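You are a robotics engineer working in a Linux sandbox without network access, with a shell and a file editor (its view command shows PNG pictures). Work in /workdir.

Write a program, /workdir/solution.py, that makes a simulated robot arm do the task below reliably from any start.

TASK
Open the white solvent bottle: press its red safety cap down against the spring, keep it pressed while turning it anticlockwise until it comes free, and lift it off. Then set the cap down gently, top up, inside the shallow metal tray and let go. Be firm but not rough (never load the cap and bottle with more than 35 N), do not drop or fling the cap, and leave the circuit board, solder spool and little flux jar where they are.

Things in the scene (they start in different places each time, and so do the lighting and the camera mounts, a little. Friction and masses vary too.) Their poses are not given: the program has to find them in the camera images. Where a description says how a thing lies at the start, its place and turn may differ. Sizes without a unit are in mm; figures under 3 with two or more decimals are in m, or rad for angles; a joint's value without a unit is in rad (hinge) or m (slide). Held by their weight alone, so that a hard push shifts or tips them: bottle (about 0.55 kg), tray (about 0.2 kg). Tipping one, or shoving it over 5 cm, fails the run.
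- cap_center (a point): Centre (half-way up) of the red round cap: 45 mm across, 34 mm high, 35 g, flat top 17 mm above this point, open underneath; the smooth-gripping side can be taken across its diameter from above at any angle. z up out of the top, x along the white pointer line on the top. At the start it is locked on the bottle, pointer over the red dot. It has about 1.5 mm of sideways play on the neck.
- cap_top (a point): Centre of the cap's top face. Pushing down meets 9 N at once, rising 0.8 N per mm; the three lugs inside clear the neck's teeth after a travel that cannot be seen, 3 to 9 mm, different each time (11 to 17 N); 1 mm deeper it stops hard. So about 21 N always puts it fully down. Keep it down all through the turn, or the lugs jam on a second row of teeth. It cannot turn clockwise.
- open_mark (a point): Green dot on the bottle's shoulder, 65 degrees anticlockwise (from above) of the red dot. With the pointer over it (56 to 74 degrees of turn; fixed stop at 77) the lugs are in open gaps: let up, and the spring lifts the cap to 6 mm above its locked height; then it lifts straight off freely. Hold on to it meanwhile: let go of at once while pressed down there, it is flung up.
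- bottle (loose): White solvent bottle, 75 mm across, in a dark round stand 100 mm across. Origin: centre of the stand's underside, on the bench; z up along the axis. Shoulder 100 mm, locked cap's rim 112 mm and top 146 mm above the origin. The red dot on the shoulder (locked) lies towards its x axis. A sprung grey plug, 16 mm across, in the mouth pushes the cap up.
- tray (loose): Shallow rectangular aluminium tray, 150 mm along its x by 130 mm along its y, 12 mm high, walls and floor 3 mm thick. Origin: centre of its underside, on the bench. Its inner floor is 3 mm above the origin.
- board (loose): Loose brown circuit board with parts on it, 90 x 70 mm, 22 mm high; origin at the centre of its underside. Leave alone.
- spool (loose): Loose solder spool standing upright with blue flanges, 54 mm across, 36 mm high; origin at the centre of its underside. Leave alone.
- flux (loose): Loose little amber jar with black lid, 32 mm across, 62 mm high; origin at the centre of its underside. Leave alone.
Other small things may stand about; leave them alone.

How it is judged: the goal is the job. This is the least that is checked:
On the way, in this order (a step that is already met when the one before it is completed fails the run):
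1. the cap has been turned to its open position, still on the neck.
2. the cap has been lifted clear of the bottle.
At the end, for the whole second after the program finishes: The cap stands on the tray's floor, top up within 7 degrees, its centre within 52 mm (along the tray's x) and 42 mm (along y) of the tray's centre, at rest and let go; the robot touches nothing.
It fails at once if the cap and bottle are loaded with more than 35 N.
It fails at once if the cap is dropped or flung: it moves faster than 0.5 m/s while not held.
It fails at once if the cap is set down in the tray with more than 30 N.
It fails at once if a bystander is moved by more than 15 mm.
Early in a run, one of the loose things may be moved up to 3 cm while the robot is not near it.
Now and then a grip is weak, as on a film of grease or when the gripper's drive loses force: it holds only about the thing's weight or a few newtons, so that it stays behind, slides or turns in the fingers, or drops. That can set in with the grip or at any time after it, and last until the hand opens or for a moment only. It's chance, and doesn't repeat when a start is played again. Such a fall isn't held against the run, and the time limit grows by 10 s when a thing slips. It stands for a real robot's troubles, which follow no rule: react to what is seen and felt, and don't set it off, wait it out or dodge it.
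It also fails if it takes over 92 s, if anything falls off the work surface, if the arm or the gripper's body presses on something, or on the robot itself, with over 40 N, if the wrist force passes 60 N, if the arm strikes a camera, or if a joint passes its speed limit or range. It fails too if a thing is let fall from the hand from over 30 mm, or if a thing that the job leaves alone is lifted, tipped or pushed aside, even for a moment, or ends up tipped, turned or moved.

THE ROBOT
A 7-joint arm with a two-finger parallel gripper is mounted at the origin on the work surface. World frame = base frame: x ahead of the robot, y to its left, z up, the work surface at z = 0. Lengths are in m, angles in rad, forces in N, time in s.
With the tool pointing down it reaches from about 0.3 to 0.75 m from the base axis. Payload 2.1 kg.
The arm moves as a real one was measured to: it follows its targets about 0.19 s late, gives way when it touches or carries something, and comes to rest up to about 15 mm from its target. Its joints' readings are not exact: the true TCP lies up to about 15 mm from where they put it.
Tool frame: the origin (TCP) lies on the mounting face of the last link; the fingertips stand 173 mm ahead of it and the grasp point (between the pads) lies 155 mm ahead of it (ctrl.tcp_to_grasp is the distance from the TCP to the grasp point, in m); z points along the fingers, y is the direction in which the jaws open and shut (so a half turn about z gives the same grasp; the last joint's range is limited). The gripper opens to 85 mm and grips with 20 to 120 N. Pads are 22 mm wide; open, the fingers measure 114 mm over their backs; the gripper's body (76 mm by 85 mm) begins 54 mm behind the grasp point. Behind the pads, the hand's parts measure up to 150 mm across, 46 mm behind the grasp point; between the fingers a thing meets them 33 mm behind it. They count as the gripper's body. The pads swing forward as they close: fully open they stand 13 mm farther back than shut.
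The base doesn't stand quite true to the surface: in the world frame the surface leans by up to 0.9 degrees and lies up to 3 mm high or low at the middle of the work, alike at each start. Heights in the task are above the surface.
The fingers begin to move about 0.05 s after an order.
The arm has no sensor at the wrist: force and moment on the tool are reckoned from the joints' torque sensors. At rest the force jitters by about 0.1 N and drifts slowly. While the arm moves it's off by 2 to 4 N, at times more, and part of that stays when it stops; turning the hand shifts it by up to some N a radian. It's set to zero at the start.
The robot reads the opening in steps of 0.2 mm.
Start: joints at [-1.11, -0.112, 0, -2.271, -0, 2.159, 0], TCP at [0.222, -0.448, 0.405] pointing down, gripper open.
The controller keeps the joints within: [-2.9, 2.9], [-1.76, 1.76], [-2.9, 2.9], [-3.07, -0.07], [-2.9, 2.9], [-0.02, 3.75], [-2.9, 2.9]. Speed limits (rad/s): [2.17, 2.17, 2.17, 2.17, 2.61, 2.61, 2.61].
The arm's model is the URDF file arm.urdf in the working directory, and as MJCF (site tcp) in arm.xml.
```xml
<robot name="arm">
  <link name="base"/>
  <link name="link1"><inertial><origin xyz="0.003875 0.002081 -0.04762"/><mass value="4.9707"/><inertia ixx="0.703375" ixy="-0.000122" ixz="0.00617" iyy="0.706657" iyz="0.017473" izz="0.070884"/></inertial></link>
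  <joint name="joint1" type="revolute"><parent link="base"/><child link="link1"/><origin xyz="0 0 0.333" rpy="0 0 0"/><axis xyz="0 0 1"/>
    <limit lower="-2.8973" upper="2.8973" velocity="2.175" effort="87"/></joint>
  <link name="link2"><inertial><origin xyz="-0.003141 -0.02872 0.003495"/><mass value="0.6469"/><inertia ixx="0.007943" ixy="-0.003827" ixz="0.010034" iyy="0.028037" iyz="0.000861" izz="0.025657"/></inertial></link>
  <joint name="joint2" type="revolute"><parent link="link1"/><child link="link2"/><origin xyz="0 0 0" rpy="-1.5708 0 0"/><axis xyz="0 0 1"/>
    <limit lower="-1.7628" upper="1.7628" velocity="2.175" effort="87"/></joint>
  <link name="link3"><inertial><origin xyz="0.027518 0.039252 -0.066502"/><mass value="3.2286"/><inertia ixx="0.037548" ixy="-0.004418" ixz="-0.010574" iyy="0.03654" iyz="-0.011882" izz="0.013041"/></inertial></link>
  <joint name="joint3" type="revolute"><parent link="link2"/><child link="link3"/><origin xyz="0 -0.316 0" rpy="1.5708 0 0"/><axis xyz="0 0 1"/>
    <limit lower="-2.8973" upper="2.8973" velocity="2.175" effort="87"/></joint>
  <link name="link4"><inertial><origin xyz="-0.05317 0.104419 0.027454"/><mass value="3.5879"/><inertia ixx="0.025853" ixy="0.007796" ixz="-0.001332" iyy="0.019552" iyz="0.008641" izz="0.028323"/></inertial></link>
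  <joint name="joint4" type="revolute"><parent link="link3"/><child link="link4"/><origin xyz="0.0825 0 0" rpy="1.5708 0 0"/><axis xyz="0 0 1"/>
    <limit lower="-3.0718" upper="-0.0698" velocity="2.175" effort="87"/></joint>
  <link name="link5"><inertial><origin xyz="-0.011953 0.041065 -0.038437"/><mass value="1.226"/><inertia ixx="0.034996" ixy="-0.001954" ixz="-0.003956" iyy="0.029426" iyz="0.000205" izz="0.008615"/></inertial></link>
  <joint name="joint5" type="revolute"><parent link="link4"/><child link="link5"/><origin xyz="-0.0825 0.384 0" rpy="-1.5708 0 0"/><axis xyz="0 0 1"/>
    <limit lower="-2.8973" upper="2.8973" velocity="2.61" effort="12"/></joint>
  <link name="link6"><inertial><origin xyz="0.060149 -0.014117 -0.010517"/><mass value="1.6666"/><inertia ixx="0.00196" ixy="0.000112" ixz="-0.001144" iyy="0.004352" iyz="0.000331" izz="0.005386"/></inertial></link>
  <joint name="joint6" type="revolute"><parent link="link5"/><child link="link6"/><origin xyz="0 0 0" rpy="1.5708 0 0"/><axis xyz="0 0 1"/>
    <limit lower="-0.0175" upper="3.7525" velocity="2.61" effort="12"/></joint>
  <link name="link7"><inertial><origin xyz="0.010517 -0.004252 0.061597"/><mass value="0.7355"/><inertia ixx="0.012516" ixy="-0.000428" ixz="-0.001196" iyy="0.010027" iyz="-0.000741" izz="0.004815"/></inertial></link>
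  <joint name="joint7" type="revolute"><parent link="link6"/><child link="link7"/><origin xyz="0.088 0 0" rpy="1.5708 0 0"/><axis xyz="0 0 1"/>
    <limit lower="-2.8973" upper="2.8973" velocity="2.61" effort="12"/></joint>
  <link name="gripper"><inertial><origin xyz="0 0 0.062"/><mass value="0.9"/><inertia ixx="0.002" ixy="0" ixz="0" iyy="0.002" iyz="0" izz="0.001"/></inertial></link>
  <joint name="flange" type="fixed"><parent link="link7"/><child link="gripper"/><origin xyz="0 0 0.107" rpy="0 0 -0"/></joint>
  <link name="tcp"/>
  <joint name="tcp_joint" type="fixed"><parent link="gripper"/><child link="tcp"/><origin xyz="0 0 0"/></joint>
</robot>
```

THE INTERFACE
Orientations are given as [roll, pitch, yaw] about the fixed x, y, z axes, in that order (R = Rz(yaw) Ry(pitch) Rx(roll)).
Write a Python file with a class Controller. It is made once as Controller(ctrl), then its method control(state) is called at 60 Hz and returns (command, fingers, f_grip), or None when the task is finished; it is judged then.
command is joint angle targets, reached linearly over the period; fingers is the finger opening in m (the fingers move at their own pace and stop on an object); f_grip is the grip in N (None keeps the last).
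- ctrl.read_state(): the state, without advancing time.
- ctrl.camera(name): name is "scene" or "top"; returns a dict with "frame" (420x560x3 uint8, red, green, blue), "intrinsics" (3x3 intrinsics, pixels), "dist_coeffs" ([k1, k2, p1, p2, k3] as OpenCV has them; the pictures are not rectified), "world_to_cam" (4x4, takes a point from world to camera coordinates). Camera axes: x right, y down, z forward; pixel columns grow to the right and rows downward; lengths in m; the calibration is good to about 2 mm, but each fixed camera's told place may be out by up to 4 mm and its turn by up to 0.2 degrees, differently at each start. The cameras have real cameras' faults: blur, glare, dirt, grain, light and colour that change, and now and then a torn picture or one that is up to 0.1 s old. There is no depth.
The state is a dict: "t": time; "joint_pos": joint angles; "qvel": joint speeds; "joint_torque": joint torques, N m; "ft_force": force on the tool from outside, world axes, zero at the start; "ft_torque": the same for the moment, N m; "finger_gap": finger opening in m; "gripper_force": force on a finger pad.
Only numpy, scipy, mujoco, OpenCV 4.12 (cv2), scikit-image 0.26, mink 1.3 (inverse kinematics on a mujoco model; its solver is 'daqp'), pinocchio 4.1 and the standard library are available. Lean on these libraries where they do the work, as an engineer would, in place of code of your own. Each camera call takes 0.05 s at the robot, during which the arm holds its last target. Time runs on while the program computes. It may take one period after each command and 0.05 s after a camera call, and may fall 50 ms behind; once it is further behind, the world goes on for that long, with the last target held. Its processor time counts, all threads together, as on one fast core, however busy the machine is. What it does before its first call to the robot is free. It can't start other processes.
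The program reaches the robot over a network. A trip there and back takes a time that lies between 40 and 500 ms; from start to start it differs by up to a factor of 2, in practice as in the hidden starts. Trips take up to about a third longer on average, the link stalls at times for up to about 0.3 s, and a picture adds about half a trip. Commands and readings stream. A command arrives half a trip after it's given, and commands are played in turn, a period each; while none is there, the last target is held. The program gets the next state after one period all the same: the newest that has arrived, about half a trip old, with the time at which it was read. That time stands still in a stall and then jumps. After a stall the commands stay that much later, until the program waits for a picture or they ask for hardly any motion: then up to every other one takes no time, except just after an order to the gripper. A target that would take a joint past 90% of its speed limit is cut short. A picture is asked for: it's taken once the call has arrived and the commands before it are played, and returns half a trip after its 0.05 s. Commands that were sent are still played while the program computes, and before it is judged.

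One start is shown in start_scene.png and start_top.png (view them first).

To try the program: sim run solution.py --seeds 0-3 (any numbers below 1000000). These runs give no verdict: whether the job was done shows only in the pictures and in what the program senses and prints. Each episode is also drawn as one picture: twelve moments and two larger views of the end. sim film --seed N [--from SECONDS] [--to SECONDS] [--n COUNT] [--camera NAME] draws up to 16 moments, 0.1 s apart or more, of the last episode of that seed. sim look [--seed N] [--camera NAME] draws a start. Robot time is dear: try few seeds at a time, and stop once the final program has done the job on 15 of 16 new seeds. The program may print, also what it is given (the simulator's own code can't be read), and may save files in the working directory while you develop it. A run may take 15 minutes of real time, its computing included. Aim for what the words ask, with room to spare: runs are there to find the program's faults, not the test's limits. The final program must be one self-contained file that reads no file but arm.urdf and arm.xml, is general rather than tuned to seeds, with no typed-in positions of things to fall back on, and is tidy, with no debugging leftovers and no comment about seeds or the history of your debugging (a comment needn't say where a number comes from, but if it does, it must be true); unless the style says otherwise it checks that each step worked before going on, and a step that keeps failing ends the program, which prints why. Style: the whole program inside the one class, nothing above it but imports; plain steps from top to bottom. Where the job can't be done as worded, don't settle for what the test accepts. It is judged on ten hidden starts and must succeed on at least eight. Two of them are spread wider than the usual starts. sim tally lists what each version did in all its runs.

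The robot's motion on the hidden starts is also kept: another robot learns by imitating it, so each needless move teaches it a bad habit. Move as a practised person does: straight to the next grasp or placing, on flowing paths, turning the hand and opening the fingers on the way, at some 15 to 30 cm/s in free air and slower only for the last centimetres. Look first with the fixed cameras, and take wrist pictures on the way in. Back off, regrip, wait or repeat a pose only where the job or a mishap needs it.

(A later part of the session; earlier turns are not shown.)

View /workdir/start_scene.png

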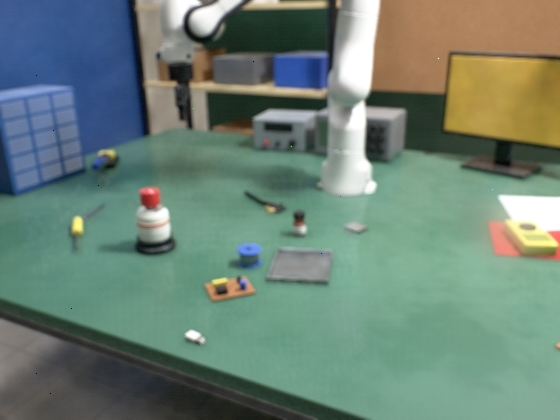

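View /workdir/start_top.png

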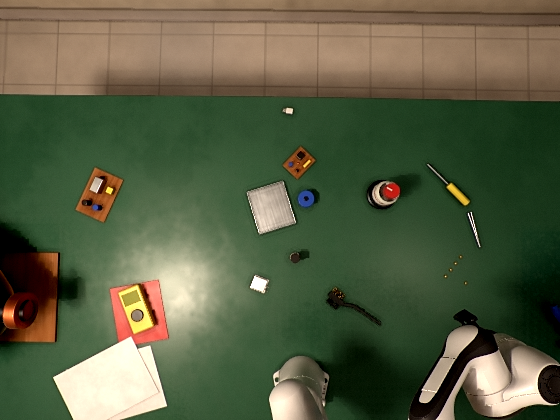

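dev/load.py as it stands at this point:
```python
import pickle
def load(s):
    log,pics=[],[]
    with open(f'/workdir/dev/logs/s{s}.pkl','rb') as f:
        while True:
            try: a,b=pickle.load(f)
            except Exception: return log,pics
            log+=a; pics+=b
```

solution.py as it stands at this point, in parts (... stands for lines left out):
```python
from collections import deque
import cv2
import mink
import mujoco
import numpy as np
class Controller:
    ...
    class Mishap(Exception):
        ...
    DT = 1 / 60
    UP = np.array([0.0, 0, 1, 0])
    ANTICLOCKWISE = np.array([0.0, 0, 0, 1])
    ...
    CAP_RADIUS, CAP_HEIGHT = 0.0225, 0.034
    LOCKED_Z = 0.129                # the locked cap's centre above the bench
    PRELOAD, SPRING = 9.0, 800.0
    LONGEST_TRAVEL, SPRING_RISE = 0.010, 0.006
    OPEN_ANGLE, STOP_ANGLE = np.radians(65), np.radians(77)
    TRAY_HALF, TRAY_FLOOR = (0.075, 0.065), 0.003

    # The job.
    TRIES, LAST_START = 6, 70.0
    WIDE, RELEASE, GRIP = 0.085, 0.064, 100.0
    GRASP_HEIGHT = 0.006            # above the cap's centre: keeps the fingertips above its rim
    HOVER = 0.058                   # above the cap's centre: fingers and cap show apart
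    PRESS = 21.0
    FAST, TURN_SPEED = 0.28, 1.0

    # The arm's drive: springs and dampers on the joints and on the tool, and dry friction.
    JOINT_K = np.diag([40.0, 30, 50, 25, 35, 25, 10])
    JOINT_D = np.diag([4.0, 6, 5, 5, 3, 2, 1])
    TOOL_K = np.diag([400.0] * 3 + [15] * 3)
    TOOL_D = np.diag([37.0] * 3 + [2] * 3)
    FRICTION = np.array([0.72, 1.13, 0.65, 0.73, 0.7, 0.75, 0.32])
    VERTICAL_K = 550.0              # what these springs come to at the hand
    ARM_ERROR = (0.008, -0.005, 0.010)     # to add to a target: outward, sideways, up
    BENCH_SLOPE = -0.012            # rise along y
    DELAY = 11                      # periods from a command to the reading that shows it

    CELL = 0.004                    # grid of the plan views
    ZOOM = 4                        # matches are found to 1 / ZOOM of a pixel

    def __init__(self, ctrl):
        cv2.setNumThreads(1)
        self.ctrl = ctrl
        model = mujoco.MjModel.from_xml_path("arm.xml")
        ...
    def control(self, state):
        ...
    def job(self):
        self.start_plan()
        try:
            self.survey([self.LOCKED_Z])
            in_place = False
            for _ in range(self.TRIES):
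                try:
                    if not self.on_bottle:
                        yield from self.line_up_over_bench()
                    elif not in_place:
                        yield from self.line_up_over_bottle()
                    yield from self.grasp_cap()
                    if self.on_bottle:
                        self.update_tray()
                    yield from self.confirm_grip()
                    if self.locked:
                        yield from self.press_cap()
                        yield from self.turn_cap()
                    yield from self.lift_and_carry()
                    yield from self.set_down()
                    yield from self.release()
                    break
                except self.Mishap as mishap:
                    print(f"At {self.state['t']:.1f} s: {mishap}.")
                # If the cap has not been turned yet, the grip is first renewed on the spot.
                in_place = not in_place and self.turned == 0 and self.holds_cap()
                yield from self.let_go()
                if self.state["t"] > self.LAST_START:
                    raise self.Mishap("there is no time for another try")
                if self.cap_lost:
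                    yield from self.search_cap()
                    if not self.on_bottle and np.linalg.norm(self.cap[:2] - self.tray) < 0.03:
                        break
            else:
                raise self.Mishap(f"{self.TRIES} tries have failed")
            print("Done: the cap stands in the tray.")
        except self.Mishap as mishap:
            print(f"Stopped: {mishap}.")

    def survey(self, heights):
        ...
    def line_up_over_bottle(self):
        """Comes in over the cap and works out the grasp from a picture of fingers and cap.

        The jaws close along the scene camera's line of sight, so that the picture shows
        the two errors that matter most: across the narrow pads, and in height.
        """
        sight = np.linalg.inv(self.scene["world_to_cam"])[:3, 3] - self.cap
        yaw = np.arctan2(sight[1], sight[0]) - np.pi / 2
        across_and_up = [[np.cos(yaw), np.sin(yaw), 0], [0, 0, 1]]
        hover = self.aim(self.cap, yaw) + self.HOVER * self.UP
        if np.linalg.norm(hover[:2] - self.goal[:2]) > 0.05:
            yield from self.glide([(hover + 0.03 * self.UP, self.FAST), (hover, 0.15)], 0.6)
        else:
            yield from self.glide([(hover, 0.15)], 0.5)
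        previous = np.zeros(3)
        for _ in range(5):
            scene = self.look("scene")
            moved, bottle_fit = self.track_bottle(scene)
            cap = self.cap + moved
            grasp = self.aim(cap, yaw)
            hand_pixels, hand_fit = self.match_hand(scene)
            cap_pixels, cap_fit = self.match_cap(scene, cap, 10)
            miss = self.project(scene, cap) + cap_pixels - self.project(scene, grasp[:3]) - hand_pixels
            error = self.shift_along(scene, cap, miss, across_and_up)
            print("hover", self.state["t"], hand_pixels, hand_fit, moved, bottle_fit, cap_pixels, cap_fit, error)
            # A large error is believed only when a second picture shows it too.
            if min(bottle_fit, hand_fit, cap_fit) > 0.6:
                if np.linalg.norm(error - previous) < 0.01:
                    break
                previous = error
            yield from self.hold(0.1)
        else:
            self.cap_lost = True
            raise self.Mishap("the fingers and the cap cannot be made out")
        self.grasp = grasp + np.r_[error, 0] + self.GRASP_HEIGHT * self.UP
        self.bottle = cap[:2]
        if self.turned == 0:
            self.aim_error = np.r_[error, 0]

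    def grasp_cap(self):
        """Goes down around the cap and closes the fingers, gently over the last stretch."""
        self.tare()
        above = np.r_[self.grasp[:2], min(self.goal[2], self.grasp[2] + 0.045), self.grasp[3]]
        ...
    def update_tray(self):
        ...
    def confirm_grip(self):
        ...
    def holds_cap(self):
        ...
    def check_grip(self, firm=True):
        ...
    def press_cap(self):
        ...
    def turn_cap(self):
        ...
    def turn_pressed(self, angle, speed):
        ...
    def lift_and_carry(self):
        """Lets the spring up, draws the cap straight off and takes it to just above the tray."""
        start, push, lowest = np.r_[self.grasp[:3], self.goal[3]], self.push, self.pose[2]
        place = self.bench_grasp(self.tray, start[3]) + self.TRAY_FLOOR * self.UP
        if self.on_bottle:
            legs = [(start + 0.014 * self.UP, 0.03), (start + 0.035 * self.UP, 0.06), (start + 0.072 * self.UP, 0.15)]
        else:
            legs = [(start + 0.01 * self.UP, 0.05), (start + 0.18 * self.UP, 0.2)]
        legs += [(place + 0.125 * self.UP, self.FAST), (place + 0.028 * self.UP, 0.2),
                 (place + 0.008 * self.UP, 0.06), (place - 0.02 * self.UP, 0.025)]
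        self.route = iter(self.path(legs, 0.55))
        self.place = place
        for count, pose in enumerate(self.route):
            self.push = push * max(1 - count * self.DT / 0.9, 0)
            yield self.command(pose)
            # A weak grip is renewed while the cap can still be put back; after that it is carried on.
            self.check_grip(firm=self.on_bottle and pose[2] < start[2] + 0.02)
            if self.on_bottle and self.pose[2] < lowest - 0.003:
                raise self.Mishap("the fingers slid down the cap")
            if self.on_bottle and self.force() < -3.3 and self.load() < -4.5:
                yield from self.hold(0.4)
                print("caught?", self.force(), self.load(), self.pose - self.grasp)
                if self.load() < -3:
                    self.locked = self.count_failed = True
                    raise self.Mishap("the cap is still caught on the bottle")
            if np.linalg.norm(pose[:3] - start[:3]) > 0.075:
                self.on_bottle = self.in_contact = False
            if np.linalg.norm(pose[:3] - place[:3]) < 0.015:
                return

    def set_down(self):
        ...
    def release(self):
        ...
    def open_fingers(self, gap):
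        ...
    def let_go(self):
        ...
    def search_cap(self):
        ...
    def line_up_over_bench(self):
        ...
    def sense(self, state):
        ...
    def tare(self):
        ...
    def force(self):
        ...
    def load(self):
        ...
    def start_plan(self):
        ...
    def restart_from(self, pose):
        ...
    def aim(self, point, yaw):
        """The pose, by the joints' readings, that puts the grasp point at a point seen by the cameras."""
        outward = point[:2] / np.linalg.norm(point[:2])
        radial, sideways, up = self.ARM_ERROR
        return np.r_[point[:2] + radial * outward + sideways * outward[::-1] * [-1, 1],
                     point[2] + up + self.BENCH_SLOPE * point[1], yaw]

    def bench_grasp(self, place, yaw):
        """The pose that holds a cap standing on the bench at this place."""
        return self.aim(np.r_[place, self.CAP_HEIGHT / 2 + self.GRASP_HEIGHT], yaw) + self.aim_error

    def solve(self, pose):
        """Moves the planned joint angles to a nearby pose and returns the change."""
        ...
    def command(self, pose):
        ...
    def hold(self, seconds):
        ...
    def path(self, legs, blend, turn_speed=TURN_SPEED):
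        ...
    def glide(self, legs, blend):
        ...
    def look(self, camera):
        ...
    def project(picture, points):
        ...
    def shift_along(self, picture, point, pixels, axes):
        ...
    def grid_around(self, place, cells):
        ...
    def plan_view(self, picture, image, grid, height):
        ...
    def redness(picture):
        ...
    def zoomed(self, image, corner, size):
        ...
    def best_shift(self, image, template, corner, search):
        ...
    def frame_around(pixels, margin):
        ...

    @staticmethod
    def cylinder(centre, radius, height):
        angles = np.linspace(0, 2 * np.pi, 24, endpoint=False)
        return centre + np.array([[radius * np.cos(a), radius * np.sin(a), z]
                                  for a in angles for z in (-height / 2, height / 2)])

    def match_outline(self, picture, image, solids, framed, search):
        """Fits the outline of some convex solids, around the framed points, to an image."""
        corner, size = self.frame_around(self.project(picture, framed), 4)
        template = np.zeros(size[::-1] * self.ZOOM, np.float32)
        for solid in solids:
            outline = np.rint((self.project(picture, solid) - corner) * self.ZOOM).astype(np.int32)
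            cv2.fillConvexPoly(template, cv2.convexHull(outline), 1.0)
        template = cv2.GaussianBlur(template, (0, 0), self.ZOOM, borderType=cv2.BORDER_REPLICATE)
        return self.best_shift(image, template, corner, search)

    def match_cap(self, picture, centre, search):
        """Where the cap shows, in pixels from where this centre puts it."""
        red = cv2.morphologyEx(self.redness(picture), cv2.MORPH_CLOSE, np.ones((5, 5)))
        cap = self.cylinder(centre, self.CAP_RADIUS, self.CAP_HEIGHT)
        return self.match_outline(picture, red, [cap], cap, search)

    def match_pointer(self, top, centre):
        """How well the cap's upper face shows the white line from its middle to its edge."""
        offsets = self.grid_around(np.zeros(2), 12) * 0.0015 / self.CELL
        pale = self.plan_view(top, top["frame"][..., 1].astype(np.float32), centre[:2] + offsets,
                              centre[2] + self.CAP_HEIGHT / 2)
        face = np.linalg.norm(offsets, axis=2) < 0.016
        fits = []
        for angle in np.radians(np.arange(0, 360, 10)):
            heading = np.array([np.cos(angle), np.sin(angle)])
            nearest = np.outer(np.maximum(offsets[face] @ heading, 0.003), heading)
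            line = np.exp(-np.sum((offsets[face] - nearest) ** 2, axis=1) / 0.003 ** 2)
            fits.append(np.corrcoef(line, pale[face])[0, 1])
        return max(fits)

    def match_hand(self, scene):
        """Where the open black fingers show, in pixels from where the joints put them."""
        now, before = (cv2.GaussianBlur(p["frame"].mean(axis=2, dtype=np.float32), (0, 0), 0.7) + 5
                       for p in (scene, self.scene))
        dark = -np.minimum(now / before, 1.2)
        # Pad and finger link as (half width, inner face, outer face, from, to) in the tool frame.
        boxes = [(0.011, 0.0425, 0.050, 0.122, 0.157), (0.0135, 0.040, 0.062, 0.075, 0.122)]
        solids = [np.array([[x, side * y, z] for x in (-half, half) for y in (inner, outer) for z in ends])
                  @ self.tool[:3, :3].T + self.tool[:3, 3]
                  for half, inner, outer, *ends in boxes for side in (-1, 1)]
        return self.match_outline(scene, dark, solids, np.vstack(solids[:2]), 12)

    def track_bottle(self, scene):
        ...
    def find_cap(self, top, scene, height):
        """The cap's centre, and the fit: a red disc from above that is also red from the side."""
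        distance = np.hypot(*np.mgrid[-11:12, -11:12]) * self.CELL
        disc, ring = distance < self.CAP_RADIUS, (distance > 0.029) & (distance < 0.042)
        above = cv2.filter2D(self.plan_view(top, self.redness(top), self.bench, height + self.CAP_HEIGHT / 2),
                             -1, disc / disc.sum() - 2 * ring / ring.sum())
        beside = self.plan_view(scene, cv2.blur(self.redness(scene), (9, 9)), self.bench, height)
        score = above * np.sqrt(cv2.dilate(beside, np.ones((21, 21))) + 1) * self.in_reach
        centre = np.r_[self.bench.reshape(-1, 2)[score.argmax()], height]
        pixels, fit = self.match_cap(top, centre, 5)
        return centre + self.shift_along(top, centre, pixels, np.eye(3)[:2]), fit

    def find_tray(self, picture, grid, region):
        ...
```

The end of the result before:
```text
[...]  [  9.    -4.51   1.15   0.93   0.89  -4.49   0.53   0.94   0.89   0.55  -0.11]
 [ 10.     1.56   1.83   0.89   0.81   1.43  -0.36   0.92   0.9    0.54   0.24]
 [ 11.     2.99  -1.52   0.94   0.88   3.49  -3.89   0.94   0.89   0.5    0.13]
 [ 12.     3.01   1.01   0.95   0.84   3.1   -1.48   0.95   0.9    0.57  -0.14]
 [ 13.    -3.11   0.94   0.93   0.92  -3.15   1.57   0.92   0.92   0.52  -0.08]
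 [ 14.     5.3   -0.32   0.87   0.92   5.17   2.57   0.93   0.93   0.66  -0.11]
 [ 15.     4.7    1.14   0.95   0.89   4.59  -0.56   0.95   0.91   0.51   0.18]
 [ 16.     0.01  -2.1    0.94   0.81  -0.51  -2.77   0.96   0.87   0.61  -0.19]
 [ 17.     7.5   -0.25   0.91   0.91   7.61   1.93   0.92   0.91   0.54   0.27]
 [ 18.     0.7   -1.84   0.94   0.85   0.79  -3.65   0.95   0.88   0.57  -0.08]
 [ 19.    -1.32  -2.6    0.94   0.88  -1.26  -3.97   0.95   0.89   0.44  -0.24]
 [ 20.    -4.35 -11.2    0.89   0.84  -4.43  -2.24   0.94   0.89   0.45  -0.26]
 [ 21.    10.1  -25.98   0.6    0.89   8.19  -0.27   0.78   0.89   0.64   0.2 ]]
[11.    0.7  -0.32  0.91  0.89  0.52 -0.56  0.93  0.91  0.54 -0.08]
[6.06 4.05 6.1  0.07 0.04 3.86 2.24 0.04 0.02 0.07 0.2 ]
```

```bash
cd /workdir; cat > dev/t10.py <<'E'
import sys,numpy as np
sys.path.insert(0,'dev'); from load import load
for s in sys.argv[1:]:
    log,_=load(s); i0=next(i for i,l in enumerate(log) if l['finger_gap']<.067); i1=next(i for i,l in enumerate(log) if l['finger_gap']<.0455)
    L=log[i0:i1]; y=L[-1]['pose'][3]; g=np.array([l['finger_gap'] for l in L]); gf=np.array([l['gripper_force'] for l in L])
    F=np.array([l['ft_force']@[-np.sin(y),np.cos(y),0] for l in L]); k=np.argmax(gf>0.2) if (gf>.2).any() else len(L)-1
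    print(s,L[-1]['pose'][:2].round(2),'offset mm %.1f'%((g[k]-.045)*500*np.sign(F[k:k+3].mean()-F[max(0,k-4):k].mean())))
E
python dev/t10.py $(seq 7 21)
python - <<'E'
import re
s=open('solution.py').read()
def rep(a,b):
    global s
    assert a in s,a
    s=s.replace(a,b)
s=re.sub(r'\n *print\("(survey|hover|tray|pressed|caught\?|down|end|let go|choices)",.*','',s)
rep("        self.place = place\n","")
a=s.index("    def match_outline"); b=s.index("    def match_pointer")
s=s[:a]+'''    def match_solids(self, picture, image, solids, framed, search):
        """Fits a drawing of convex solids, given as (corners, shade), around the framed points."""
        corner, size = self.frame_around(self.project(picture, framed), 4)
        drawing = np.zeros(size[::-1] * self.ZOOM, np.float32)
        for corners, shade in solids:
            outline = np.rint((self.project(picture, corners) - corner) * self.ZOOM).astype(np.int32)
            cv2.fillConvexPoly(drawing, cv2.convexHull(outline), shade)
        drawing = cv2.GaussianBlur(drawing, (0, 0), self.ZOOM, borderType=cv2.BORDER_REPLICATE)
        return self.best_shift(image, drawing, corner, search)

    def match_cap(self, picture, centre, search, top_shades=(0.2, 0.6, 1.0, 1.5)):
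        """Where the cap shows, in pixels from where this centre puts it. Glare may pale its top."""
        red = cv2.morphologyEx(self.redness(picture), cv2.MORPH_CLOSE, np.ones((5, 5)))
        cap = self.cylinder(centre, self.CAP_RADIUS, self.CAP_HEIGHT)
        top_face = cap[cap[:, 2] > centre[2]]
        matches = [self.match_solids(picture, red, [(cap, 1.0), (top_face, shade)], cap, search)
                   for shade in top_shades]
        return max(matches, key=lambda match: match[1])

'''+s[b:]
rep("self.match_cap(top, centre, 5)","self.match_cap(top, centre, 5, top_shades=[1.0])")
rep("        dark = -np.minimum(now / before, 1.2)\n","        change = now / before\n        dark = 1 - change / cv2.morphologyEx(change, cv2.MORPH_CLOSE, np.ones((1, 29)))\n")
rep("return self.match_outline(scene, dark, solids, np.vstack(solids[:2]), 12)","return self.match_solids(scene, dark, [(solid, 1.0) for solid in solids], np.vstack(solids[:2]), 12)")
rep("HOVER = 0.058","HOVER = 0.064")
rep("""    ARM_ERROR = (0.008, -0.005, 0.010)     # to add to a target: outward, sideways, up
    BENCH_SLOPE = -0.012            # rise along y
""","")
rep("    CELL = 0.004 ","""    # Calibration of the joints' readings and the bench's lean, to be added to a target.
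    OUTWARD_ERROR, SIDEWAYS_ERROR = 0.008, -0.005
    HEIGHT_ERROR = np.array([0.022, -0.012, -0.0025])      # per x, per y, constant

    CELL = 0.004 """)
a=s.index("        radial, sideways, up = self.ARM_ERROR"); b=s.index("    def bench_grasp")
s=s[:a]+'''        sideways = np.array([-outward[1], outward[0]])
        return np.r_[point[:2] + self.OUTWARD_ERROR * outward + self.SIDEWAYS_ERROR * sideways,
                     point[2] + self.HEIGHT_ERROR @ [*point[:2], 1], yaw]

'''+s[b:]
rep('''        self.grasp = grasp + np.r_[error, 0] + self.GRASP_HEIGHT * self.UP
        self.bottle = cap[:2]
        if self.turned == 0:
            self.aim_error = np.r_[error, 0]
''','''        if self.turned == 0:
            # The locked cap's height is also known, about as well as the picture tells it.
            error[2] /= 2
            self.aim_error = np.r_[error, 0]
        self.grasp = grasp + np.r_[error, 0] + self.GRASP_HEIGHT * self.UP
        self.bottle = cap[:2]
''')
rep("if self.on_bottle and self.force() < -3.3 and self.load() < -4.5:","if on_neck and self.force() < -3.3 and self.load() < -4.5:")
rep("            if self.on_bottle and self.pose[2] < lowest","            on_neck = self.on_bottle and self.pose[2] < start[2] + 0.025\n            if on_neck and self.pose[2] < lowest")
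rep('''            for _ in range(self.TRIES):
''','''            for _ in range(self.TRIES):
                turned = self.turned
''')
rep('''                # If the cap has not been turned yet, the grip is first renewed on the spot.
                in_place = not in_place and self.turned == 0 and self.holds_cap()''','''                # If the fingers are still where they took the cap, the grip is first renewed on the spot.
                in_place = not in_place and self.turned == turned and self.holds_cap()''')
open('solution.py','w').write(s)
E
cat solution.py
```

```text
7 [ 0.54 -0.21] offset mm -1.3
8 [0.45 0.19] offset mm 3.6
9 [ 0.55 -0.11] offset mm -4.8
10 [0.55 0.24] offset mm -0.6
11 [0.51 0.12] offset mm 3.8
12 [ 0.58 -0.14] offset mm -1.0
13 [ 0.53 -0.08] offset mm -5.7
14 [ 0.68 -0.12] offset mm -2.1
15 [0.52 0.18] offset mm 1.7
16 [ 0.62 -0.19] offset mm 3.6
17 [0.56 0.26] offset mm 3.8
18 [ 0.58 -0.08] offset mm -1.7
19 [ 0.45 -0.24] offset mm -3.4
20 [ 0.46 -0.26] offset mm 6.3
21 [0.65 0.19] offset mm -6.6
from collections import deque

import cv2
import mink
import mujoco
import numpy as np


class Controller:
    """Opens the push-and-turn cap of the solvent bottle and stands it in the tray.

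    The steps are generators that yield one command a period. A pose is
    [x, y, z, yaw] of the grasp point, with the fingers pointing down.
    """

    class Mishap(Exception):
        """A step did not work."""

    DT = 1 / 60
    UP = np.array([0.0, 0, 1, 0])
    ANTICLOCKWISE = np.array([0.0, 0, 0, 1])

    # The things.
    CAP_RADIUS, CAP_HEIGHT = 0.0225, 0.034
    LOCKED_Z = 0.129                # the locked cap's centre above the bench
    PRELOAD, SPRING = 9.0, 800.0
    LONGEST_TRAVEL, SPRING_RISE = 0.010, 0.006
    OPEN_ANGLE, STOP_ANGLE = np.radians(65), np.radians(77)
    TRAY_HALF, TRAY_FLOOR = (0.075, 0.065), 0.003

    # The job.
    TRIES, LAST_START = 6, 70.0
    WIDE, RELEASE, GRIP = 0.085, 0.064, 100.0
    GRASP_HEIGHT = 0.006            # above the cap's centre: keeps the fingertips above its rim
    HOVER = 0.064                   # above the cap's centre: fingers and cap show apart
    PRESS = 21.0
    FAST, TURN_SPEED = 0.28, 1.0

    # The arm's drive: springs and dampers on the joints and on the tool, and dry friction.
    JOINT_K = np.diag([40.0, 30, 50, 25, 35, 25, 10])
    JOINT_D = np.diag([4.0, 6, 5, 5, 3, 2, 1])
    TOOL_K = np.diag([400.0] * 3 + [15] * 3)
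    TOOL_D = np.diag([37.0] * 3 + [2] * 3)
    FRICTION = np.array([0.72, 1.13, 0.65, 0.73, 0.7, 0.75, 0.32])
    VERTICAL_K = 550.0              # what these springs come to at the hand
    DELAY = 11                      # periods from a command to the reading that shows it

    # Calibration of the joints' readings and the bench's lean, to be added to a target.
    OUTWARD_ERROR, SIDEWAYS_ERROR = 0.008, -0.005
    HEIGHT_ERROR = np.array([0.022, -0.012, -0.0025])      # per x, per y, constant

    CELL = 0.004                    # grid of the plan views
    ZOOM = 4                        # matches are found to 1 / ZOOM of a pixel

    def __init__(self, ctrl):
        cv2.setNumThreads(1)
        self.ctrl = ctrl
        model = mujoco.MjModel.from_xml_path("arm.xml")
        self.planned = mink.Configuration(model)
        self.measured = mink.Configuration(model)
        self.tool_task = mink.FrameTask("tcp", "site", position_cost=1.0, orientation_cost=1.0)
        self.elbow_task = mink.PostureTask(model, cost=[0, 0, 0.02, 0, 0, 0, 0])
        self.elbow_task.set_target(np.zeros(7))
        self.speed = np.zeros(7)
        self.trim = np.array([0, -1.7, 0, 0.8, 0, 0.2, 0])     # the drive's steady error, refined on the way
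        self.in_contact = False     # while true the arm is left to give way
        self.push = 0.0             # downward force asked of the arm
        self.fingers = self.WIDE
        self.readings = deque(maxlen=12)
        self.bench = np.dstack(np.meshgrid(np.arange(0.12, 0.9, self.CELL),
                                           np.arange(-0.6, 0.6, self.CELL), indexing="ij"))
        radius = np.linalg.norm(self.bench, axis=2)
        self.in_reach = (radius > 0.26) & (radius < 0.8)
        self.on_bottle = self.locked = True
        self.cap_lost = self.count_failed = False
        self.turned = 0.0
        self.steps = self.job()

    def control(self, state):
        self.sense(state)
        return next(self.steps, None)

    # ---------------------------------------------------------------- the job

    def job(self):
        self.start_plan()
        try:
            self.survey([self.LOCKED_Z])
            in_place = False
            for _ in range(self.TRIES):
                turned = self.turned
                try:
                    if not self.on_bottle:
                        yield from self.line_up_over_bench()
                    elif not in_place:
                        yield from self.line_up_over_bottle()
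                    yield from self.grasp_cap()
                    if self.on_bottle:
                        self.update_tray()
                    yield from self.confirm_grip()
                    if self.locked:
                        yield from self.press_cap()
                        yield from self.turn_cap()
                    yield from self.lift_and_carry()
                    yield from self.set_down()
                    yield from self.release()
                    break
                except self.Mishap as mishap:
                    print(f"At {self.state['t']:.1f} s: {mishap}.")
                # If the fingers are still where they took the cap, the grip is first renewed on the spot.
                in_place = not in_place and self.turned == turned and self.holds_cap()
                yield from self.let_go()
                if self.state["t"] > self.LAST_START:
                    raise self.Mishap("there is no time for another try")
                if self.cap_lost:
                    yield from self.search_cap()
                    if not self.on_bottle and np.linalg.norm(self.cap[:2] - self.tray) < 0.03:
                        break
            else:
                raise self.Mishap(f"{self.TRIES} tries have failed")
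            print("Done: the cap stands in the tray.")
        except self.Mishap as mishap:
            print(f"Stopped: {mishap}.")

    def survey(self, heights):
        """With the arm out of the way, finds the tray, and the cap at one of these heights."""
        for _ in range(5):
            self.top, self.scene = self.look("top"), self.look("scene")
            self.tray, self.tray_score = self.find_tray(self.top, self.bench, self.in_reach)
            for height in heights:
                self.cap, top_fit = self.find_cap(self.top, self.scene, height)
                pixels, scene_fit = self.match_cap(self.scene, self.cap, 10)
                if self.tray_score > 0.1 and top_fit > 0.8 and scene_fit > 0.6 and abs(pixels[0]) < 7:
                    return
        raise self.Mishap("the cap or the tray cannot be seen")

    def line_up_over_bottle(self):
        """Comes in over the cap and works out the grasp from a picture of fingers and cap.

        The jaws close along the scene camera's line of sight, so that the picture shows
        the two errors that matter most: across the narrow pads, and in height.
        """
        sight = np.linalg.inv(self.scene["world_to_cam"])[:3, 3] - self.cap
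        yaw = np.arctan2(sight[1], sight[0]) - np.pi / 2
        across_and_up = [[np.cos(yaw), np.sin(yaw), 0], [0, 0, 1]]
        hover = self.aim(self.cap, yaw) + self.HOVER * self.UP
        if np.linalg.norm(hover[:2] - self.goal[:2]) > 0.05:
            yield from self.glide([(hover + 0.03 * self.UP, self.FAST), (hover, 0.15)], 0.6)
        else:
            yield from self.glide([(hover, 0.15)], 0.5)
        previous = np.zeros(3)
        for _ in range(5):
            scene = self.look("scene")
            moved, bottle_fit = self.track_bottle(scene)
            cap = self.cap + moved
            grasp = self.aim(cap, yaw)
            hand_pixels, hand_fit = self.match_hand(scene)
            cap_pixels, cap_fit = self.match_cap(scene, cap, 10)
            miss = self.project(scene, cap) + cap_pixels - self.project(scene, grasp[:3]) - hand_pixels
            error = self.shift_along(scene, cap, miss, across_and_up)
            # A large error is believed only when a second picture shows it too.
            if min(bottle_fit, hand_fit, cap_fit) > 0.6:
                if np.linalg.norm(error - previous) < 0.01:
                    break
                previous = error
            yield from self.hold(0.1)
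        else:
            self.cap_lost = True
            raise self.Mishap("the fingers and the cap cannot be made out")
        if self.turned == 0:
            # The locked cap's height is also known, about as well as the picture tells it.
            error[2] /= 2
            self.aim_error = np.r_[error, 0]
        self.grasp = grasp + np.r_[error, 0] + self.GRASP_HEIGHT * self.UP
        self.bottle = cap[:2]

    def grasp_cap(self):
        """Goes down around the cap and closes the fingers, gently over the last stretch."""
        self.tare()
        above = np.r_[self.grasp[:2], min(self.goal[2], self.grasp[2] + 0.045), self.grasp[3]]
        for pose in self.path([(above, 0.12), (self.grasp, 0.09)], 0.45):
            if pose[2] < self.grasp[2] + 0.004:
                self.fingers = 0.066
            yield self.command(pose)
            if self.force() > 8:
                raise self.Mishap("a finger came down on something")
        while self.fingers > 0.042:
            self.fingers -= 0.055 * self.DT
            self.in_contact = self.fingers < 0.052
            yield self.command(self.goal)
            if not self.in_contact:
                self.tare()
        self.fingers = 0.0
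        yield from self.hold(0.05)

    def update_tray(self):
        """Looks again, as the tray may have been moved. Keeps the old place if the arm hides it."""
        grid = self.grid_around(self.tray, 40)
        tray, score = self.find_tray(self.look("top"), grid, np.linalg.norm(grid - self.tray, axis=2) < 0.045)
        if score > 0.6 * self.tray_score:
            self.tray = tray

    def confirm_grip(self):
        for _ in range(40):
            if self.state["gripper_force"] > 0.8 * self.GRIP:
                break
            yield self.command(self.goal)
        self.check_grip()
        self.grasp[:3] = self.pose[:3]
        self.restart_from(self.grasp)

    def holds_cap(self):
        return abs(self.state["finger_gap"] - 2 * self.CAP_RADIUS) < 0.007

    def check_grip(self, firm=True):
        if not self.holds_cap():
            self.cap_lost = not self.on_bottle
            raise self.Mishap("the cap is not between the fingers")
        if firm and self.state["gripper_force"] < 0.6 * self.GRIP:
            raise self.Mishap("the grip is weak")

    def press_cap(self):
        """Takes up the spring's preload, then follows the spring gently down to the stop."""
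        head_start = self.SPRING_RISE if self.turned else 0.0
        while self.force() < self.PRESS - 3 and self.push < self.PRESS:
            self.push += (35 if self.push < self.PRELOAD else 9) * self.DT
            travel = np.clip((self.push - self.PRELOAD) / self.SPRING, 0, self.LONGEST_TRAVEL)
            yield self.command(self.grasp - travel * self.UP)
            self.check_grip()
            allowed = np.clip((self.force() - self.PRELOAD + 3) / self.SPRING, 0, self.LONGEST_TRAVEL)
            if self.grasp[2] - self.pose[2] > head_start + allowed + 0.003:
                raise self.Mishap("the fingers slid down the cap")
        yield from self.hold(0.1)
        if self.force() < self.PRESS - 8:
            raise self.Mishap("the cap is not pressed down")

    def turn_cap(self):
        """Turns to the open mark: by counting the angle, or back from the stop if the count failed."""
        if self.count_failed:
            yield from self.turn_pressed(np.radians(45), self.TURN_SPEED / 2)
            self.turned, self.count_failed = self.STOP_ANGLE, False
        yield from self.turn_pressed(self.OPEN_ANGLE - self.turned, self.TURN_SPEED)

    def turn_pressed(self, angle, speed):
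        start, turned = self.pose.copy(), self.turned
        path = self.path([(self.goal + angle * self.ANTICLOCKWISE, self.FAST)], 0.35, speed)
        for pose in [*path, *[path[-1]] * 4]:
            yield self.command(pose)
            self.turned = turned + self.pose[3] - start[3]
            self.locked = abs(self.turned - self.OPEN_ANGLE) > np.radians(8)
            self.check_grip()
            if start[2] - self.pose[2] > 0.003 or self.force() < self.PRELOAD:
                raise self.Mishap("the cap slipped during the turn")
        self.turned, self.locked = turned + angle, False

    def lift_and_carry(self):
        """Lets the spring up, draws the cap straight off and takes it to just above the tray."""
        start, push, lowest = np.r_[self.grasp[:3], self.goal[3]], self.push, self.pose[2]
        place = self.bench_grasp(self.tray, start[3]) + self.TRAY_FLOOR * self.UP
        if self.on_bottle:
            legs = [(start + 0.014 * self.UP, 0.03), (start + 0.035 * self.UP, 0.06), (start + 0.072 * self.UP, 0.15)]
        else:
            legs = [(start + 0.01 * self.UP, 0.05), (start + 0.18 * self.UP, 0.2)]
        legs += [(place + 0.125 * self.UP, self.FAST), (place + 0.028 * self.UP, 0.2),
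                 (place + 0.008 * self.UP, 0.06), (place - 0.02 * self.UP, 0.025)]
        self.route = iter(self.path(legs, 0.55))
        for count, pose in enumerate(self.route):
            self.push = push * max(1 - count * self.DT / 0.9, 0)
            yield self.command(pose)
            # A weak grip is renewed while the cap can still be put back; after that it is carried on.
            self.check_grip(firm=self.on_bottle and pose[2] < start[2] + 0.02)
            on_neck = self.on_bottle and self.pose[2] < start[2] + 0.025
            if on_neck and self.pose[2] < lowest - 0.003:
                raise self.Mishap("the fingers slid down the cap")
            if on_neck and self.force() < -3.3 and self.load() < -4.5:
                yield from self.hold(0.4)
                if self.load() < -3:
                    self.locked = self.count_failed = True
                    raise self.Mishap("the cap is still caught on the bottle")
            if np.linalg.norm(pose[:3] - start[:3]) > 0.075:
                self.on_bottle = self.in_contact = False
            if np.linalg.norm(pose[:3] - place[:3]) < 0.015:
                return

    def set_down(self):
        """Goes on down until the tray carries the cap."""
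        self.in_contact = True
        self.tare()
        for pose in self.route:
            yield self.command(pose)
            self.check_grip(firm=False)
            if self.force() > 1.5 and self.load() > 2.5:
                yield from self.hold(0.2)
                if self.load() > 2.5:
                    return
        yield from self.hold(0.3)
        if self.load() < 2.5:
            self.cap_lost = True
            raise self.Mishap("the tray's floor was not felt")

    def release(self):
        """Opens the fingers, draws them up and checks that the cap stayed."""
        self.restart_from(np.r_[self.goal[:2], self.pose[2], self.goal[3]])
        yield from self.open_fingers(self.RELEASE)
        yield from self.glide([(self.goal + 0.06 * self.UP, 0.15)], 0.45)
        centre = np.r_[self.tray, self.TRAY_FLOOR + self.CAP_HEIGHT / 2]
< truncated lines 322-379 >
...np.abs(to_bottle @ axes) - [0.038, 0.075], 0)) > 0.045:
                choices.append((clutter[(across < 0.02) & (along > 0.036) & (along < 0.075)].mean(), yaw))
        if not choices:
            raise self.Mishap("the cap lies too close to the bottle")
        self.grasp = self.bench_grasp(self.cap[:2], min(choices)[1])
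        above = np.r_[self.grasp[:2], self.home[2] - 0.04, self.grasp[3]]
        yield from self.glide([(above, self.FAST), (self.grasp + 0.05 * self.UP, 0.2)], 0.6)

    # ---------------------------------------------------------------- feeling

    def sense(self, state):
        self.state = state
        self.measured.update(state["joint_pos"])
        self.tool = self.measured.get_transform_frame_to_world("tcp", "site").as_matrix()
        self.pose = np.r_[self.tool[:3, 3] + self.ctrl.tcp_to_grasp * self.tool[:3, 2],
                          np.arctan2(self.tool[1, 0], self.tool[0, 0])]
        self.readings.append(state["ft_force"][2])

    def tare(self):
        self.rest = np.mean(self.readings)

    def force(self):
        """Upward force on the hand since the last tare."""
        return np.array(self.readings)[-6:].mean() - self.rest

    def load(self):
        """A small upward force, told both by the force reading and by how far the arm gives."""
        return (self.force() + self.push + self.VERTICAL_K * (self.pose[2] - self.sent[-self.DELAY][1])) / 2

    # ---------------------------------------------------------------- moving

    def start_plan(self):
        self.planned.update(self.state["joint_pos"])
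        self.home = self.pose.copy()
        self.restart_from(self.home)

    def restart_from(self, pose):
        """Takes a nearby pose as the plan, at rest."""
        self.goal = pose.copy()
        self.solve(pose)
        self.sent = deque([(self.planned.q, pose[2])] * 2 * self.DELAY, maxlen=2 * self.DELAY)

    def aim(self, point, yaw):
        """The pose, by the joints' readings, that puts the grasp point at a point seen by the cameras."""
        outward = point[:2] / np.linalg.norm(point[:2])
        sideways = np.array([-outward[1], outward[0]])
        return np.r_[point[:2] + self.OUTWARD_ERROR * outward + self.SIDEWAYS_ERROR * sideways,
                     point[2] + self.HEIGHT_ERROR @ [*point[:2], 1], yaw]

    def bench_grasp(self, place, yaw):
        """The pose that holds a cap standing on the bench at this place."""
        return self.aim(np.r_[place, self.CAP_HEIGHT / 2 + self.GRASP_HEIGHT], yaw) + self.aim_error

    def solve(self, pose):
        """Moves the planned joint angles to a nearby pose and returns the change."""
        turn = mink.SO3.from_rpy_radians(np.pi, 0.0, pose[3])
        tcp = pose[:3] + [0, 0, self.ctrl.tcp_to_grasp]
        self.tool_task.set_target(mink.SE3.from_rotation_and_translation(turn, tcp))
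        step = mink.solve_ik(self.planned, [self.tool_task, self.elbow_task], 1.0, "daqp", damping=1e-6)
        self.planned.integrate_inplace(step, 1.0)
        return step

    def command(self, pose):
        """Joint targets set ahead of a pose by just enough for the soft drive to follow it."""
        self.motion, self.goal = pose - self.goal, np.array(pose)
        speed_up = 0.4 * (self.solve(pose) / self.DT - self.speed)
        self.speed = self.speed + speed_up
        q, model, data = self.planned.q, self.planned.model, self.planned.data
        # The link's delay varies, so the arm is compared with the nearest of the recent plans.
        recent = np.array([plan for plan, _ in self.sent])[:self.DELAY + 3] - self.state["joint_pos"]
        behind = np.clip(recent[np.linalg.norm(recent, axis=1).argmin()], -0.02, 0.02)
        self.sent.append((q, pose[2]))

        jac, torque = np.zeros((6, 7)), np.zeros(7)
        mujoco.mj_jacSite(model, data, jac[:3], jac[3:], model.site("tcp").id)
        mujoco.mj_crb(model, data)
        mujoco.mj_mulM(model, data, torque, np.clip(speed_up / self.DT, -4, 4))
        stiffness = self.JOINT_K + jac.T @ self.TOOL_K @ jac
        damping = self.JOINT_D + jac.T @ self.TOOL_D @ jac
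        sliding = self.speed / 0.01
        if not self.in_contact:
            pace = max(np.linalg.norm(self.speed), np.linalg.norm(self.state["qvel"]))
            self.trim += 2.0 / (1 + (pace / 0.3) ** 2) * self.DT * stiffness @ behind
            sliding = sliding + behind / 0.004
        torque += damping @ self.speed + 0.8 * self.FRICTION * np.tanh(sliding) + self.trim
        torque -= jac[2] * self.push
        return q + np.linalg.solve(stiffness, torque), self.fingers, self.GRIP

    def hold(self, seconds):
        for _ in range(round(seconds / self.DT)):
            yield self.command(self.goal)

    def path(self, legs, blend, turn_speed=TURN_SPEED):
        """Poses, one a period, along legs of (pose, speed), smoothed over blend seconds."""
        poses = [self.goal]
        for end, speed in legs:
            change = end - poses[-1]
            seconds = max(np.linalg.norm(change[:3]) / speed, abs(change[3]) / turn_speed)
            poses.extend(np.linspace(poses[-1], end, int(seconds / self.DT) + 2)[1:])
        window = np.hanning(round(blend / self.DT) + 2)[1:-1]
        padded = np.pad(poses, ((len(window) - 2, len(window) - 1), (0, 0)), mode="edge")
        return np.transpose([np.convolve(axis, window / window.sum(), "valid") for axis in padded.T])

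    def glide(self, legs, blend):
        for pose in self.path(legs, blend):
            yield self.command(pose)

    # ---------------------------------------------------------------- seeing

    def look(self, camera):
        """A picture. All commands have been played by the time it comes."""
        picture = self.ctrl.camera(camera)
        self.sense(self.ctrl.read_state())
        self.sent.extend([self.sent[-1]] * self.sent.maxlen)
        return picture

    @staticmethod
    def project(picture, points):
        to_cam, k = picture["world_to_cam"], picture["intrinsics"]
        k1, k2, p1, p2, k3 = picture["dist_coeffs"]
        cam = np.asarray(points) @ to_cam[:3, :3].T + to_cam[:3, 3]
        x, y = cam[..., 0] / cam[..., 2], cam[..., 1] / cam[..., 2]
        r2 = x * x + y * y
        radial = 1 + r2 * (k1 + r2 * (k2 + r2 * k3))
        u = x * radial + 2 * p1 * x * y + p2 * (r2 + 2 * x * x)
        v = y * radial + 2 * p2 * x * y + p1 * (r2 + 2 * y * y)
        return np.stack([k[0, 0] * u + k[0, 2], k[1, 1] * v + k[1, 2]], axis=-1)

    def shift_along(self, picture, point, pixels, axes):
        """The move along two axes that shifts a point's image by so many pixels."""
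        axes, shift = np.asarray(axes), np.zeros(3)
        wanted = self.project(picture, point) + pixels
        for _ in range(2):
            here = self.project(picture, point + shift)
            slope = (self.project(picture, point + shift + 0.001 * axes) - here) / 0.001
            shift = shift + np.linalg.solve(slope.T, wanted - here) @ axes
        return shift

    def grid_around(self, place, cells):
        steps = np.arange(-cells, cells + 1) * self.CELL
        return place + np.dstack(np.meshgrid(steps, steps, indexing="ij"))

    def plan_view(self, picture, image, grid, height):
        """The image resampled on a grid over the bench, as if all in it lay at this height."""
        pixels = self.project(picture, np.dstack([grid, np.full(grid.shape[:2], height)]))
        return cv2.remap(image, pixels.astype(np.float32), None, cv2.INTER_LINEAR,
                         borderMode=cv2.BORDER_REPLICATE)

    @staticmethod
    def redness(picture):
        r, g, b = cv2.split(cv2.GaussianBlur(picture["frame"].astype(np.float32), (0, 0), 0.7))
        return np.maximum(r - g - 0.7 * np.maximum(g - b, 0), 0)

    def zoomed(self, image, corner, size):
        return cv2.warpAffine(image, np.c_[np.eye(2), -corner] * self.ZOOM, tuple(size * self.ZOOM),
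                              flags=cv2.INTER_CUBIC)

    def best_shift(self, image, template, corner, search):
        """Pixel shift from its corner at which a zoomed template best fits the image, and the fit."""
        size = np.array(template.shape[1::-1]) // self.ZOOM
        window = self.zoomed(image, corner - search, size + 2 * search)
        _, fit, _, at = cv2.minMaxLoc(cv2.matchTemplate(window, template, cv2.TM_CCOEFF_NORMED))
        return np.array(at) / self.ZOOM - search, fit

    @staticmethod
    def frame_around(pixels, margin):
        corner = np.floor(pixels.min(axis=0)) - margin
        return corner, (np.ceil(pixels.max(axis=0)) + margin - corner).astype(int)

    @staticmethod
    def cylinder(centre, radius, height):
        angles = np.linspace(0, 2 * np.pi, 24, endpoint=False)
        return centre + np.array([[radius * np.cos(a), radius * np.sin(a), z]
                                  for a in angles for z in (-height / 2, height / 2)])

    def match_solids(self, picture, image, solids, framed, search):
        """Fits a drawing of convex solids, given as (corners, shade), around the framed points."""
        corner, size = self.frame_around(self.project(picture, framed), 4)
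        drawing = np.zeros(size[::-1] * self.ZOOM, np.float32)
        for corners, shade in solids:
            outline = np.rint((self.project(picture, corners) - corner) * self.ZOOM).astype(np.int32)
            cv2.fillConvexPoly(drawing, cv2.convexHull(outline), shade)
        drawing = cv2.GaussianBlur(drawing, (0, 0), self.ZOOM, borderType=cv2.BORDER_REPLICATE)
        return self.best_shift(image, drawing, corner, search)

    def match_cap(self, picture, centre, search, top_shades=(0.2, 0.6, 1.0, 1.5)):
        """Where the cap shows, in pixels from where this centre puts it. Glare may pale its top."""
        red = cv2.morphologyEx(self.redness(picture), cv2.MORPH_CLOSE, np.ones((5, 5)))
        cap = self.cylinder(centre, self.CAP_RADIUS, self.CAP_HEIGHT)
        top_face = cap[cap[:, 2] > centre[2]]
        matches = [self.match_solids(picture, red, [(cap, 1.0), (top_face, shade)], cap, search)
                   for shade in top_shades]
        return max(matches, key=lambda match: match[1])

    def match_pointer(self, top, centre):
        """How well the cap's upper face shows the white line from its middle to its edge."""
        offsets = self.grid_around(np.zeros(2), 12) * 0.0015 / self.CELL
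        pale = self.plan_view(top, top["frame"][..., 1].astype(np.float32), centre[:2] + offsets,
                              centre[2] + self.CAP_HEIGHT / 2)
        face = np.linalg.norm(offsets, axis=2) < 0.016
        fits = []
        for angle in np.radians(np.arange(0, 360, 10)):
            heading = np.array([np.cos(angle), np.sin(angle)])
            nearest = np.outer(np.maximum(offsets[face] @ heading, 0.003), heading)
            line = np.exp(-np.sum((offsets[face] - nearest) ** 2, axis=1) / 0.003 ** 2)
            fits.append(np.corrcoef(line, pale[face])[0, 1])
        return max(fits)

    def match_hand(self, scene):
        """Where the open black fingers show, in pixels from where the joints put them."""
        now, before = (cv2.GaussianBlur(p["frame"].mean(axis=2, dtype=np.float32), (0, 0), 0.7) + 5
                       for p in (scene, self.scene))
        change = now / before
        dark = 1 - change / cv2.morphologyEx(change, cv2.MORPH_CLOSE, np.ones((1, 29)))
        # Pad and finger link as (half width, inner face, outer face, from, to) in the tool frame.
        boxes = [(0.011, 0.0425, 0.050, 0.122, 0.157), (0.0135, 0.040, 0.062, 0.075, 0.122)]
        solids = [np.array([[x, side * y, z] for x in (-half, half) for y in (inner, outer) for z in ends])
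                  @ self.tool[:3, :3].T + self.tool[:3, 3]
                  for half, inner, outer, *ends in boxes for side in (-1, 1)]
        return self.match_solids(scene, dark, [(solid, 1.0) for solid in solids], np.vstack(solids[:2]), 12)

    def track_bottle(self, scene):
        """How far the bottle has moved over the bench since the first picture, and the fit."""
        before, now = (np.log(p["frame"].astype(np.float32) + 20) for p in (self.scene, scene))
        before, now = (cv2.GaussianBlur(i, (0, 0), 1) - cv2.GaussianBlur(i, (0, 0), 3) for i in (before, now))
        body = np.r_[self.cap[:2], 0.03]
        corner, size = self.frame_around(self.project(scene, self.cylinder(body, 0.05, 0.06)), 2)
        pixels, fit = self.best_shift(now, self.zoomed(before, corner, size), corner, 22)
        return self.shift_along(scene, body, pixels, np.eye(3)[:2]), fit

    def find_cap(self, top, scene, height):
        """The cap's centre, and the fit: a red disc from above that is also red from the side."""
        distance = np.hypot(*np.mgrid[-11:12, -11:12]) * self.CELL
        disc, ring = distance < self.CAP_RADIUS, (distance > 0.029) & (distance < 0.042)
        above = cv2.filter2D(self.plan_view(top, self.redness(top), self.bench, height + self.CAP_HEIGHT / 2),
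                             -1, disc / disc.sum() - 2 * ring / ring.sum())
        beside = self.plan_view(scene, cv2.blur(self.redness(scene), (9, 9)), self.bench, height)
        score = above * np.sqrt(cv2.dilate(beside, np.ones((21, 21))) + 1) * self.in_reach
        centre = np.r_[self.bench.reshape(-1, 2)[score.argmax()], height]
        pixels, fit = self.match_cap(top, centre, 5, top_shades=[1.0])
        return centre + self.shift_along(top, centre, pixels, np.eye(3)[:2]), fit

    def find_tray(self, picture, grid, region):
        """The tray's centre and its score: four straight edges around a colourless inside."""
        view = self.plan_view(picture, picture["frame"].astype(np.float32), grid, 0.010)
        r, g, b = cv2.split(np.log(cv2.GaussianBlur(view, (0, 0), 0.7) + 20))
        slopes = [(cv2.Sobel(c, -1, 0, 1) / 8, cv2.Sobel(c, -1, 1, 0) / 8) for c in (r + b - 2 * g, (r + g + b) / 3)]
        normals = [np.float32([np.cos(a), np.sin(a)]) for a in np.radians(np.arange(0, 180, 10))]
        edges = []
        for nx, ny in normals:
            line = np.zeros((25, 25), np.float32)
            cv2.line(line, (round(12 + 12 * nx), round(12 - 12 * ny)), (round(12 - 12 * nx), round(12 + 12 * ny)), 1.0)
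            edge = sum(np.abs(cv2.filter2D(dx * nx + dy * ny, -1, line / line.sum())) for dx, dy in slopes)
            edges.append(cv2.dilate(edge, np.ones((3, 3))))
        score = np.zeros_like(g)
        for turn in range(len(normals)):
            sides = 1.0
            for k, half in zip((turn, turn - len(normals) // 2), self.TRAY_HALF):
                cells = np.rint(half / self.CELL * normals[k]).astype(int)
                sides = sides * np.roll(edges[k], cells, (0, 1)) * np.roll(edges[k], -cells, (0, 1))
            score = np.maximum(score, sides)
        colour = cv2.blur(np.abs(r - g) + np.abs(b - g), (23, 23))
        score = score ** 0.25 * np.exp(-2 * colour) * region
        return grid.reshape(-1, 2)[score.argmax()], score.max()
```

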